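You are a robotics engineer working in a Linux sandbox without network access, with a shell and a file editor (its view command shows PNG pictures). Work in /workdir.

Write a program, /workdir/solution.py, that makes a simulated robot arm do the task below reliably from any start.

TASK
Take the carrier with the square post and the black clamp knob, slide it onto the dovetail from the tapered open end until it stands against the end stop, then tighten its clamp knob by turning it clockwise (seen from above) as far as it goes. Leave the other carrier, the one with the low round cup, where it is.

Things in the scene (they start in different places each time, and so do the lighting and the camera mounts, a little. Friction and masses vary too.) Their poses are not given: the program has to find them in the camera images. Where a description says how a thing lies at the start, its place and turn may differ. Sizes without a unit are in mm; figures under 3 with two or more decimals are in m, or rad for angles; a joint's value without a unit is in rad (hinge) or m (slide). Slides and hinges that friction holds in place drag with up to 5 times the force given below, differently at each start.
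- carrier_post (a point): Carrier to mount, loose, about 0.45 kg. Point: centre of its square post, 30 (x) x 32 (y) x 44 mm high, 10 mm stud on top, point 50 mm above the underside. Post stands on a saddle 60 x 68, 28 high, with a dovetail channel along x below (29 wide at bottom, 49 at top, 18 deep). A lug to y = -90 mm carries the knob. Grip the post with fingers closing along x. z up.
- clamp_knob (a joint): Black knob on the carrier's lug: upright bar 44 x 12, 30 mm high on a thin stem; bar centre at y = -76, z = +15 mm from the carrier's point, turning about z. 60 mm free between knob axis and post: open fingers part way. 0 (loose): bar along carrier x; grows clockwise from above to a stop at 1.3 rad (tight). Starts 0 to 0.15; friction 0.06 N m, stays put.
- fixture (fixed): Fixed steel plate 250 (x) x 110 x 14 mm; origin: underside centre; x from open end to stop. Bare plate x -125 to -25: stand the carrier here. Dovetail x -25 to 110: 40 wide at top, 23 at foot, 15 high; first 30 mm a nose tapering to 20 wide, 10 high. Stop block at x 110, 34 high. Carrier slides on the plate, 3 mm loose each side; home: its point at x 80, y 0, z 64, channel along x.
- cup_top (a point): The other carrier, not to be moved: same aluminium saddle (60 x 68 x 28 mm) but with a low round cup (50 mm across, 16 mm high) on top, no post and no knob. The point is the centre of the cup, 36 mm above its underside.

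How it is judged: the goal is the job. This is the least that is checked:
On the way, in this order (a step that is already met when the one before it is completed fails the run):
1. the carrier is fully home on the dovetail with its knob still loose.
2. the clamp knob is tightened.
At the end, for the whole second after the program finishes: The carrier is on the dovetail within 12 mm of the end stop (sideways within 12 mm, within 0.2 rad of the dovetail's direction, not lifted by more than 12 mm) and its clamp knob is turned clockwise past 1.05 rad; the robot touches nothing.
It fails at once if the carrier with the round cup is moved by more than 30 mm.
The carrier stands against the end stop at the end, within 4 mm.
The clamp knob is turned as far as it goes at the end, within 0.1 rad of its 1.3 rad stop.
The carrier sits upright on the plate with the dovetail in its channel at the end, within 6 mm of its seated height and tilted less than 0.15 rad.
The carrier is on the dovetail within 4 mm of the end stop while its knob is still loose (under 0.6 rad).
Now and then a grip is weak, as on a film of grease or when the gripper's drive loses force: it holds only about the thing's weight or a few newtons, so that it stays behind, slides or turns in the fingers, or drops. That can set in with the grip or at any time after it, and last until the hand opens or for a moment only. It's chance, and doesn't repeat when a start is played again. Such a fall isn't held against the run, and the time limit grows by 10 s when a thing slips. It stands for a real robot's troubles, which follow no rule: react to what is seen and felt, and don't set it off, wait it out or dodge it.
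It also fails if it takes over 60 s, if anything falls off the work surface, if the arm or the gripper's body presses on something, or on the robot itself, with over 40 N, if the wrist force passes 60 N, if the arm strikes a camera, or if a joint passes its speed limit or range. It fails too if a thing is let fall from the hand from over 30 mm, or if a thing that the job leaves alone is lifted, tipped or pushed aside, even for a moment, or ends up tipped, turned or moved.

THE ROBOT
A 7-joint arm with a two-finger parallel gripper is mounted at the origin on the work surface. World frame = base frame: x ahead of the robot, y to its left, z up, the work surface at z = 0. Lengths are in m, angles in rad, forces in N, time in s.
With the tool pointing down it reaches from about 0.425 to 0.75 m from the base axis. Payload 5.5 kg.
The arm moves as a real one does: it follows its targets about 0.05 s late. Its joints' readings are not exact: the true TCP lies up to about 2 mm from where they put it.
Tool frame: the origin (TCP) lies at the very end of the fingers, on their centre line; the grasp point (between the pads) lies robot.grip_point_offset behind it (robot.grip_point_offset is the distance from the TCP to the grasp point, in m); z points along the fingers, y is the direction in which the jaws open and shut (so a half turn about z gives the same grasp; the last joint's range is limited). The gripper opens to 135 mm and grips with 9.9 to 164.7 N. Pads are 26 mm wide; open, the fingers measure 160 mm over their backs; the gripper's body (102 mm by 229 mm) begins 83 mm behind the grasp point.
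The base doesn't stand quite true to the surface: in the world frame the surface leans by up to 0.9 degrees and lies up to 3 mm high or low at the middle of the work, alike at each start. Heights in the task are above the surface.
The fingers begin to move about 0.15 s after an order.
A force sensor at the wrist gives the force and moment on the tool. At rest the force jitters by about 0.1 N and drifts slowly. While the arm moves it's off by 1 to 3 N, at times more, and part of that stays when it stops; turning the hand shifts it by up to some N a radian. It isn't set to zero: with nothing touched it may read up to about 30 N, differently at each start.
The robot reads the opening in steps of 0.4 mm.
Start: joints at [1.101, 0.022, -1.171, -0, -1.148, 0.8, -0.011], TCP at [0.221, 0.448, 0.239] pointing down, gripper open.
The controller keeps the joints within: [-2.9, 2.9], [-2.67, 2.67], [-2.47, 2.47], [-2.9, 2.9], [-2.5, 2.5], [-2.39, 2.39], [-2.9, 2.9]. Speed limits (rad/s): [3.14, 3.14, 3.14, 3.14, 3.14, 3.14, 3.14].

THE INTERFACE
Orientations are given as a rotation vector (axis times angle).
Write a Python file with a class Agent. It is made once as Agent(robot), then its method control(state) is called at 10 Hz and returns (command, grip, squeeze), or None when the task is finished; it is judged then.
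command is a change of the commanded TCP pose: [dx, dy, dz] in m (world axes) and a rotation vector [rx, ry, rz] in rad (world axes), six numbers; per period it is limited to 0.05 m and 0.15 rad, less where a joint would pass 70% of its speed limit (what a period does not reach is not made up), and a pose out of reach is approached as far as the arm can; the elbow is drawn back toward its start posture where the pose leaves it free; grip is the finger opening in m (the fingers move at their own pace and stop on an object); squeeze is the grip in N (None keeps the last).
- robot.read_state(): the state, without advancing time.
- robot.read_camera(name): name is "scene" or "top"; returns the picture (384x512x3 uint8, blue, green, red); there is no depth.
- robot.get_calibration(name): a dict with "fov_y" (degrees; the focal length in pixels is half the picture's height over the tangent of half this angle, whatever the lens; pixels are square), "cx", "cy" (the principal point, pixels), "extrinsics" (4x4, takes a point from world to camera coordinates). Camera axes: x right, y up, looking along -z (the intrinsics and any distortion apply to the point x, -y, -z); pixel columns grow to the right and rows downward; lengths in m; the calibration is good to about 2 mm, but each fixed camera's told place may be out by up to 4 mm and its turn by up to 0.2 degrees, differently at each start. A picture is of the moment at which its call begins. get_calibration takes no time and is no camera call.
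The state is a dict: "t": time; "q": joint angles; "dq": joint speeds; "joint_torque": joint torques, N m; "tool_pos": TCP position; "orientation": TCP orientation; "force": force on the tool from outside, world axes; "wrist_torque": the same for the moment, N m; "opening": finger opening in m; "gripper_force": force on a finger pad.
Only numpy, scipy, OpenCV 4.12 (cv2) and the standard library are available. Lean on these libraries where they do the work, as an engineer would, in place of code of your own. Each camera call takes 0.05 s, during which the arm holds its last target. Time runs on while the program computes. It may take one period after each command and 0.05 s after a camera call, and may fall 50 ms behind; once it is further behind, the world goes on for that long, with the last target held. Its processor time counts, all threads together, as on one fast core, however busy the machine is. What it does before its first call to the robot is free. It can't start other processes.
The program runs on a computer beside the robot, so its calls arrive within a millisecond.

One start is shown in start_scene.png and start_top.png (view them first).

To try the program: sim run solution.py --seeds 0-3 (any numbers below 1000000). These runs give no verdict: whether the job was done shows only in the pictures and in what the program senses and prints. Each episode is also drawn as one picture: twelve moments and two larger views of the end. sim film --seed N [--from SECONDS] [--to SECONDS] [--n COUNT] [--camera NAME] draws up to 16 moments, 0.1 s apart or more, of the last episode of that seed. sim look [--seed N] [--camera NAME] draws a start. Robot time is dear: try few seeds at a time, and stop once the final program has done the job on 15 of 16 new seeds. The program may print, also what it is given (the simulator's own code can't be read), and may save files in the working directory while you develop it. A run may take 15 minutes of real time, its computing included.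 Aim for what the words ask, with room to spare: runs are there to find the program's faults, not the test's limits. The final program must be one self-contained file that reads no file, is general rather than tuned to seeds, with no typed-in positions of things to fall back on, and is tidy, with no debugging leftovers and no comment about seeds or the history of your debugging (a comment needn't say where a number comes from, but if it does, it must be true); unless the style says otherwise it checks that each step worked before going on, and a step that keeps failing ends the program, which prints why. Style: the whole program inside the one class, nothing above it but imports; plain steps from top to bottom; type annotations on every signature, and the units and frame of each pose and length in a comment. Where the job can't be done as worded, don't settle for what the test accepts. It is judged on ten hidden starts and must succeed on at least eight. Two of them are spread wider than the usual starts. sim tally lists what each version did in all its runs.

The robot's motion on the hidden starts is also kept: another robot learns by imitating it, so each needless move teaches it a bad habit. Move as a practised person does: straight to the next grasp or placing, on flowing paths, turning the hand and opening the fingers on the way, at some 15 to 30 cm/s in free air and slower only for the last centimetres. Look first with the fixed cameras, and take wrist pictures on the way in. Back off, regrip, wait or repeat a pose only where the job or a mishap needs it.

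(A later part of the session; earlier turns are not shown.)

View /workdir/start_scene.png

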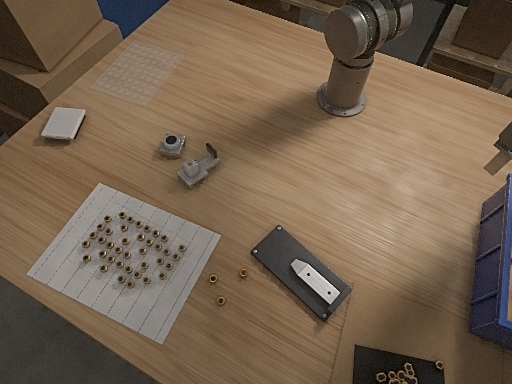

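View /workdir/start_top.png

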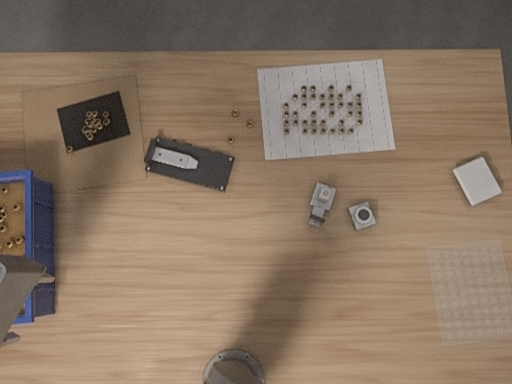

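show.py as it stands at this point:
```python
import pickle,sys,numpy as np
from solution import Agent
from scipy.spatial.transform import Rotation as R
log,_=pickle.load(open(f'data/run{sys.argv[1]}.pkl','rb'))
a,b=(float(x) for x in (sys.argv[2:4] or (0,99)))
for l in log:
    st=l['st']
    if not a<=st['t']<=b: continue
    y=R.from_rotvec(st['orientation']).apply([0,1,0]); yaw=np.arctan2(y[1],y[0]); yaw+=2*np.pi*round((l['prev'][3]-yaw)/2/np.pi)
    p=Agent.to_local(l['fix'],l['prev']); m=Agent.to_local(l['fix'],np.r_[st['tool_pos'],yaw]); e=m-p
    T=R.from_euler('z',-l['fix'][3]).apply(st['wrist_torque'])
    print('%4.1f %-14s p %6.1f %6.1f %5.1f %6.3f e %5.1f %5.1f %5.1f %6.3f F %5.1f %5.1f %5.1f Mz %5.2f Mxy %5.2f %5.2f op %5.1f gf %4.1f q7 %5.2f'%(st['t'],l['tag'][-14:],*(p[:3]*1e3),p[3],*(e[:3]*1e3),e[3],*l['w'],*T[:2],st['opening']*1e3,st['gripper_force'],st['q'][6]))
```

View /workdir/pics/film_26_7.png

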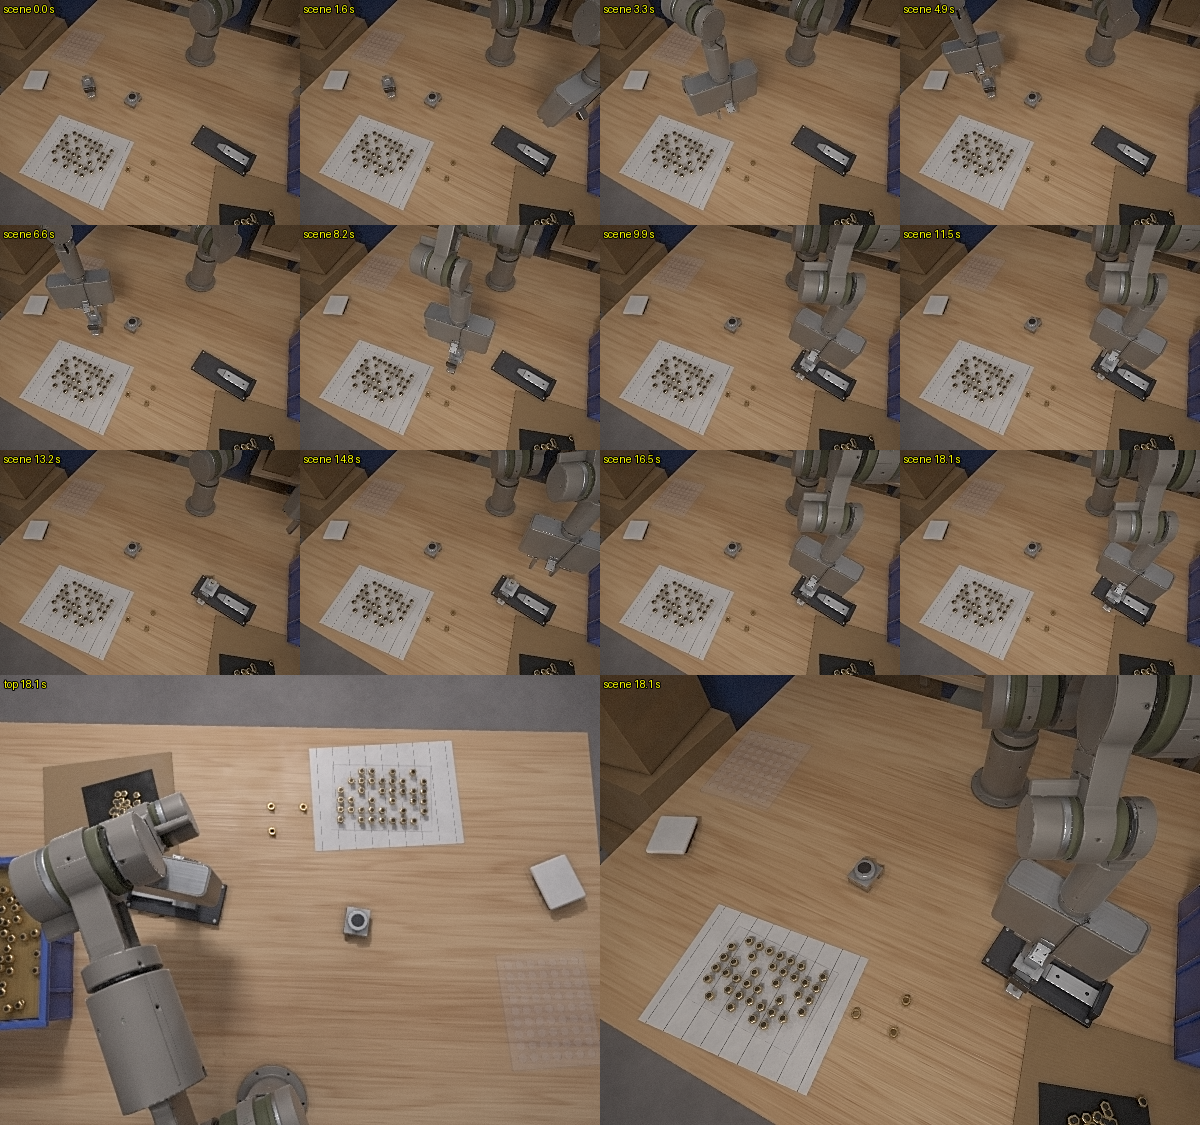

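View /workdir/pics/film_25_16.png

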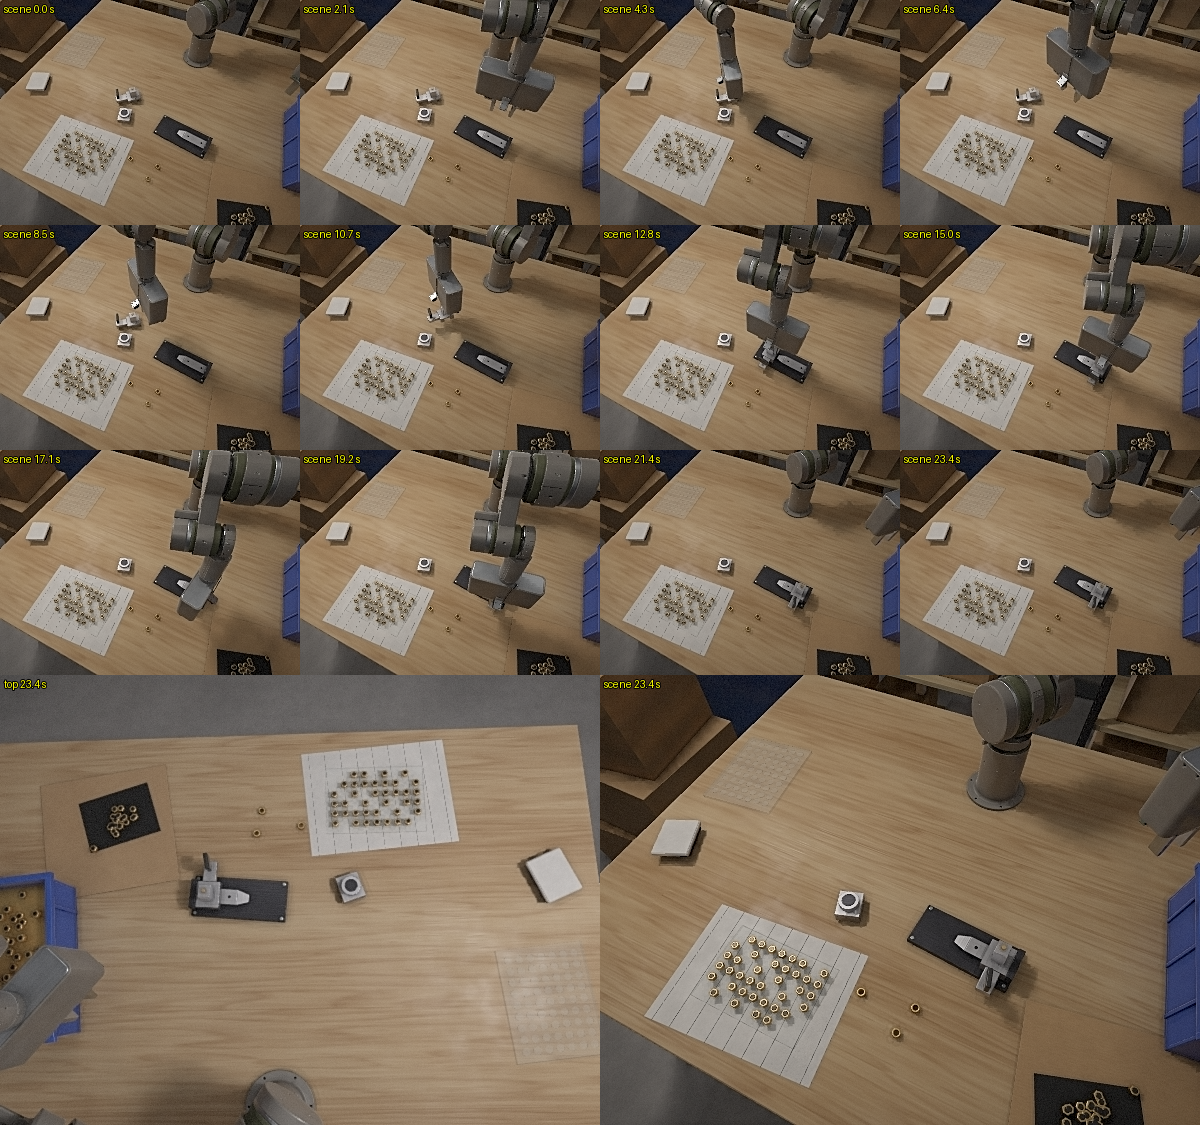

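```bash
cd /workdir; python3 - <<'E'
s=open('mk.sh').read()
a=s.index("        if c is None:"); b=s.index("        return s.meddle")
s=s[:a]+'''        if not hasattr(s,'f'):
            i=0
            while True:
                try: s.f=open(f'/workdir/data/r{i}.pkl','xb'); break
                except FileExistsError: i+=1
            print('log',i); s.np=0
        pickle.dump(s.log[-1],s.f)
        while s.np<len(s.pics): pickle.dump(dict(pic=s.pics[s.np],t=st['t'],fix=s.fixture,cup=s.cup),s.f); s.np+=1
        s.f.flush()
        if c is None: return c
'''+s[b:]
open('mk.sh','w').write(s)
s=open('show.py').read()
s=s.replace("log,_=pickle.load(open(f'data/run{sys.argv[1]}.pkl','rb'))","from rd import rd\nlog,_=rd(sys.argv[1])").replace('%-14s','%-6s').replace("[-14:]","[:6]")
open('show.py','w').write(s)
open('rd.py','w').write('''import pickle
def rd(i):
    f=open(f'data/r{i}.pkl','rb'); o=[]
    while True:
        try: o.append(pickle.load(f))
        except EOFError: break
    return [x for x in o if 'st' in x],[x for x in o if 'pic' in x]
''')
E
bash mk.sh; sim run dev.py --seeds 7; python3 show.py 0 9.5 11.6;python3 show.py 0 16 19
```

```text
seed 7: ran (21.32 s, 1.02 s of it while the program computed)
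  peaks (forces smoothed over 0.04 s; joint_speed as a share of its limit): {'wrist_N': 33.28, 'joint_speed': 0.45}
  printed:
    log 0
    12.4 s: the carrier is against the stop, at x = 80.2 mm.
    16.5 s: the knob is tight, at 1.31 rad and 0.44 N m.
    done at 17.2833
    final carrier in fixture [79.4  1.8 14.  28.3] cup moved [0. 0.]
seed 7 drawn, picture: /workdir/pics/film_27_7.png
1 run
 9.6 stand_ p  -72.0    0.0  75.0  0.000 e  -1.1   1.1   4.5 -0.001 F   0.0   0.9   0.0 Mz -0.00 Mxy  0.08  0.17 op  29.8 gf 17.9 q7  0.54
 9.7 stand_ p  -72.0    0.0  70.5  0.000 e  -0.3  -0.1   5.0 -0.001 F  -0.4   0.5   0.6 Mz  0.00 Mxy -0.00  0.14 op  29.8 gf 17.9 q7  0.54
 9.8 stand_ p  -72.0    0.0  66.0  0.000 e   0.3  -0.7   5.7 -0.000 F  -0.4   0.9   0.4 Mz  0.01 Mxy  0.04  0.15 op  29.8 gf 17.9 q7  0.54
 9.9 stand_ p  -72.0    0.0  61.5  0.000 e   0.5  -0.7   5.2 -0.000 F  -0.5   0.0   0.5 Mz  0.01 Mxy  0.01  0.14 op  29.8 gf 17.9 q7  0.54
10.0 stand_ p  -72.0    0.0  57.0  0.000 e   0.6  -0.9   6.5 -0.000 F  -5.9   4.2  41.2 Mz  0.04 Mxy  0.89  1.40 op  29.8 gf 18.0 q7  0.54
10.1 slide_ p  -72.0    0.0  63.4  0.000 e   0.7  -0.9  -0.8 -0.000 F  -0.3   2.2   3.1 Mz -0.01 Mxy  0.24 -0.07 op  29.8 gf 18.0 q7  0.54
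10.2 slide_ p  -69.0    0.0  63.4  0.000 e  -1.1  -0.5  -1.0 -0.001 F  -2.4   0.6   8.2 Mz -0.01 Mxy -0.11  0.46 op  29.8 gf 40.0 q7  0.55
10.3 slide_ p  -63.0   -0.0  63.4  0.000 e  -2.5  -0.4  -1.3 -0.001 F  -1.4   0.2   6.0 Mz -0.01 Mxy -0.09  0.35 op  29.8 gf 40.0 q7  0.55
10.4 slide_ p  -54.0   -0.0  63.4  0.000 e  -3.9   0.1  -1.1 -0.000 F  -1.6   1.2   2.7 Mz -0.01 Mxy -0.04  0.26 op  29.8 gf 40.0 q7  0.57
10.5 slide_ p  -45.0   -0.0  63.4  0.000 e  -3.6   0.1  -0.8  0.000 F  -0.8   0.5   1.5 Mz -0.01 Mxy -0.03  0.17 op  29.8 gf 40.0 q7  0.58
10.6 slide_ p  -36.0   -0.0  63.4  0.000 e  -3.4   0.1  -0.3  0.000 F  -0.6   0.5   1.9 Mz -0.00 Mxy -0.04  0.17 op  29.8 gf 40.0 q7  0.59
10.7 slide_ p  -27.0   -0.0  63.4  0.000 e  -3.3  -0.0   0.0  0.000 F  -0.7   1.0   2.0 Mz  0.00 Mxy -0.04  0.19 op  29.8 gf 40.0 q7  0.61
10.8 slide_ p  -18.0   -0.0  63.4  0.000 e  -3.3  -0.1   0.3  0.000 F  -1.1   0.8   1.7 Mz  0.00 Mxy -0.03  0.19 op  29.8 gf 40.0 q7  0.62
10.9 slide_ p   -9.0   -0.0  63.4  0.000 e  -3.3  -0.1   0.4  0.000 F  -0.5   0.8   1.7 Mz -0.01 Mxy -0.03  0.18 op  29.8 gf 40.0 q7  0.63
11.0 slide_ p    0.0    0.0  63.4  0.000 e  -3.4  -0.1   0.5  0.000 F  -0.3   0.0   1.2 Mz -0.00 Mxy -0.04  0.18 op  29.8 gf 40.0 q7  0.65
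11.1 slide_ p    9.0   -0.0  63.4  0.000 e  -3.4  -0.1   0.5  0.000 F  -0.7   0.4   1.3 Mz -0.01 Mxy -0.04  0.19 op  29.8 gf 40.0 q7  0.66
11.2 slide_ p   18.0   -0.0  63.4  0.000 e  -3.4  -0.2   0.6 -0.000 F  -0.8   0.8   2.2 Mz -0.01 Mxy -0.06  0.21 op  29.8 gf 40.0 q7  0.67
11.3 slide_ p   27.0   -0.0  63.4  0.000 e  -3.4  -0.2   0.6 -0.000 F  -1.3   0.5   2.7 Mz -0.01 Mxy -0.09  0.23 op  29.8 gf 40.0 q7  0.68
11.4 slide_ p   36.0   -0.0  63.4  0.000 e  -3.4  -0.2   0.7 -0.000 F  -1.4   0.2   2.4 Mz -0.00 Mxy -0.09  0.24 op  29.8 gf 40.0 q7  0.70
11.5 slide_ p   45.0   -0.0  63.4  0.000 e  -3.4  -0.2   0.6 -0.000 F  -1.1   0.1   3.0 Mz -0.01 Mxy -0.09  0.23 op  29.8 gf 40.0 q7  0.71
11.6 slide_ p   54.0   -0.0  63.4  0.000 e  -3.4  -0.2   0.6 -0.000 F  -1.6   0.5   3.0 Mz -0.00 Mxy -0.07  0.24 op  29.8 gf 40.0 q7  0.72
16.1 turn_k p   83.1  -74.8  74.7  0.388 e  -1.9  -0.6  -1.5  0.053 F   5.2  -3.3   2.9 Mz -0.24 Mxy -0.92  2.21 op  11.7 gf 40.0 q7  0.24
16.2 turn_k p   83.1  -74.8  74.7  0.330 e  -1.9  -0.6  -1.4  0.028 F   5.4  -4.2   2.2 Mz -0.23 Mxy -1.05  2.32 op  11.7 gf 40.0 q7  0.32
16.3 turn_k p   83.1  -74.9  74.7  0.300 e  -1.8  -0.5  -1.4  0.014 F   5.5  -4.0   0.6 Mz -0.23 Mxy -1.00  2.30 op  11.7 gf 40.0 q7  0.37
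16.4 turn_k p   83.1  -75.0  74.7  0.275 e  -1.8  -0.4  -1.3  0.012 F   4.8  -3.3   1.1 Mz -0.00 Mxy -0.81  2.49 op  11.7 gf 40.0 q7  0.39
16.5 releas p   83.1  -75.1  74.7  0.250 e  -2.0  -0.3  -1.3  0.014 F  -1.8  -0.5   3.5 Mz  0.44 Mxy -0.05  4.30 op  12.1 gf 40.3 q7  0.42
16.6 releas p   81.1  -75.3  73.4  0.264 e  -0.2  -0.1  -0.1 -0.007 F  -1.0   3.2   3.5 Mz  0.51 Mxy  0.73  4.04 op  12.1 gf 40.3 q7  0.42
16.7 move   p   80.9  -75.4  73.3  0.257 e   0.3  -0.4   0.0  0.005 F  14.6   0.9  -1.2 Mz -0.32 Mxy -0.07  0.01 op  16.2 gf  0.0 q7  0.42
16.8 move   p   80.9  -75.4  77.7  0.257 e   0.4  -0.5  -4.3  0.002 F  13.3   2.0  -1.7 Mz -0.33 Mxy  0.06  0.16 op  33.9 gf  0.0 q7  0.42
16.9 move   p   80.9  -75.4  88.7  0.257 e   2.2  -2.7  -9.4  0.002 F  13.9  -0.1  -1.5 Mz -0.33 Mxy -0.13  0.06 op  42.6 gf  0.0 q7  0.42
17.0 move   p   80.9  -75.4 103.1  0.257 e   0.9  -1.1 -11.7  0.001 F  13.1   1.2  -2.2 Mz -0.33 Mxy -0.05  0.17 op  43.7 gf  0.0 q7  0.42
17.1 move   p   80.9  -75.4 115.9  0.257 e   0.7  -0.9  -8.8  0.001 F  13.7   0.7  -0.9 Mz -0.33 Mxy -0.07  0.15 op  44.1 gf  0.0 q7  0.42
17.2 move   p   80.9  -75.4 122.1  0.257 e   0.9  -1.1  -3.3  0.001 F  13.3   0.8   0.7 Mz -0.34 Mxy -0.06  0.15 op  44.1 gf  0.0 q7  0.42
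17.3        p   80.9  -75.4 123.3  0.257 e   0.7  -0.9  -0.3 -0.000 F  12.9   0.7  -0.2 Mz -0.33 Mxy -0.06  0.16 op  44.1 gf  0.0 q7  0.42
17.4        p   81.5  -74.2 126.9  0.259 e  -0.5  -1.3  -2.1 -0.002 F  13.1   1.2  -1.2 Mz -0.33 Mxy -0.05  0.16 op  44.1 gf  0.0 q7  0.42
17.5        p   84.8  -67.2 133.4  0.269 e  -3.3  -5.1  -3.4 -0.009 F  12.3   0.4  -1.9 Mz -0.34 Mxy -0.13  0.22 op  44.1 gf  0.0 q7  0.42
17.6        p   91.4  -52.3 141.6  0.292 e  -3.7 -10.2  -1.3 -0.015 F  12.9   0.5  -0.6 Mz -0.34 Mxy -0.12  0.18 op  44.1 gf  0.0 q7  0.42
17.7        p  100.8  -30.1 149.7  0.325 e  -4.0 -13.0   1.2 -0.019 F  13.2   0.1  -0.8 Mz -0.33 Mxy -0.11  0.13 op  44.1 gf  0.0 q7  0.42
17.8        p  111.0   -3.6 155.4  0.365 e  -6.1 -11.8   2.5 -0.021 F  13.7   1.1  -1.3 Mz -0.34 Mxy  0.01  0.22 op  44.1 gf  0.0 q7  0.42
17.9        p  119.9   23.3 161.2  0.405 e  -5.3 -11.6   2.3 -0.021 F  13.7   1.0  -1.1 Mz -0.34 Mxy -0.06  0.13 op  44.1 gf  0.0 q7  0.42
18.0        p  127.6   50.6 167.0  0.446 e  -4.6 -11.7   2.3 -0.021 F  13.0   0.3   0.1 Mz -0.34 Mxy -0.06  0.13 op  44.1 gf  0.0 q7  0.42
18.1        p  133.9   78.3 172.9  0.487 e  -4.0 -11.8   2.2 -0.022 F  13.6   0.6  -1.3 Mz -0.35 Mxy -0.05  0.14 op  44.1 gf  0.0 q7  0.42
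18.2        p  138.8  106.2 179.0  0.530 e  -3.4 -12.0   2.2 -0.022 F  13.8   1.0  -1.1 Mz -0.35 Mxy -0.06  0.14 op  44.1 gf  0.0 q7  0.42
18.3        p  142.3  134.2 185.1  0.572 e  -2.8 -12.1   2.1 -0.023 F  13.5   1.2  -0.7 Mz -0.35 Mxy -0.07  0.12 op  44.1 gf  0.0 q7  0.42
18.4        p  144.3  162.4 191.3  0.616 e  -2.1 -12.2   2.1 -0.023 F  14.1   1.0  -0.8 Mz -0.35 Mxy -0.05  0.14 op  44.1 gf  0.0 q7  0.42
18.5        p  144.8  190.7 197.7  0.660 e  -1.5 -12.2   2.0 -0.024 F  13.8   1.4  -0.3 Mz -0.36 Mxy -0.06  0.13 op  44.1 gf  0.0 q7  0.42
18.6        p  143.8  218.9 204.1  0.706 e  -0.9 -12.3   2.0 -0.025 F  13.4   1.3  -0.8 Mz -0.37 Mxy -0.05  0.15 op  44.1 gf  0.0 q7  0.42
18.7        p  141.2  246.9 210.7  0.752 e  -0.2 -12.3   1.9 -0.025 F  14.1   1.3  -1.0 Mz -0.37 Mxy -0.05  0.14 op  44.1 gf  0.0 q7  0.42
18.8        p  137.0  274.8 217.4  0.798 e   0.5 -12.2   1.8 -0.026 F  13.8   1.0  -1.0 Mz -0.37 Mxy -0.06  0.13 op  44.1 gf  0.0 q7  0.42
18.9        p  131.1  302.3 224.2  0.846 e   1.2 -12.1   1.8 -0.026 F  14.1   1.2   0.3 Mz -0.38 Mxy -0.05  0.14 op  44.1 gf  0.0 q7  0.42
19.0        p  124.1  328.1 230.8  0.893 e   1.5 -11.4   1.9 -0.026 F  13.9   1.1  -0.8 Mz -0.38 Mxy -0.05  0.14 op  44.1 gf  0.0 q7  0.42
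```

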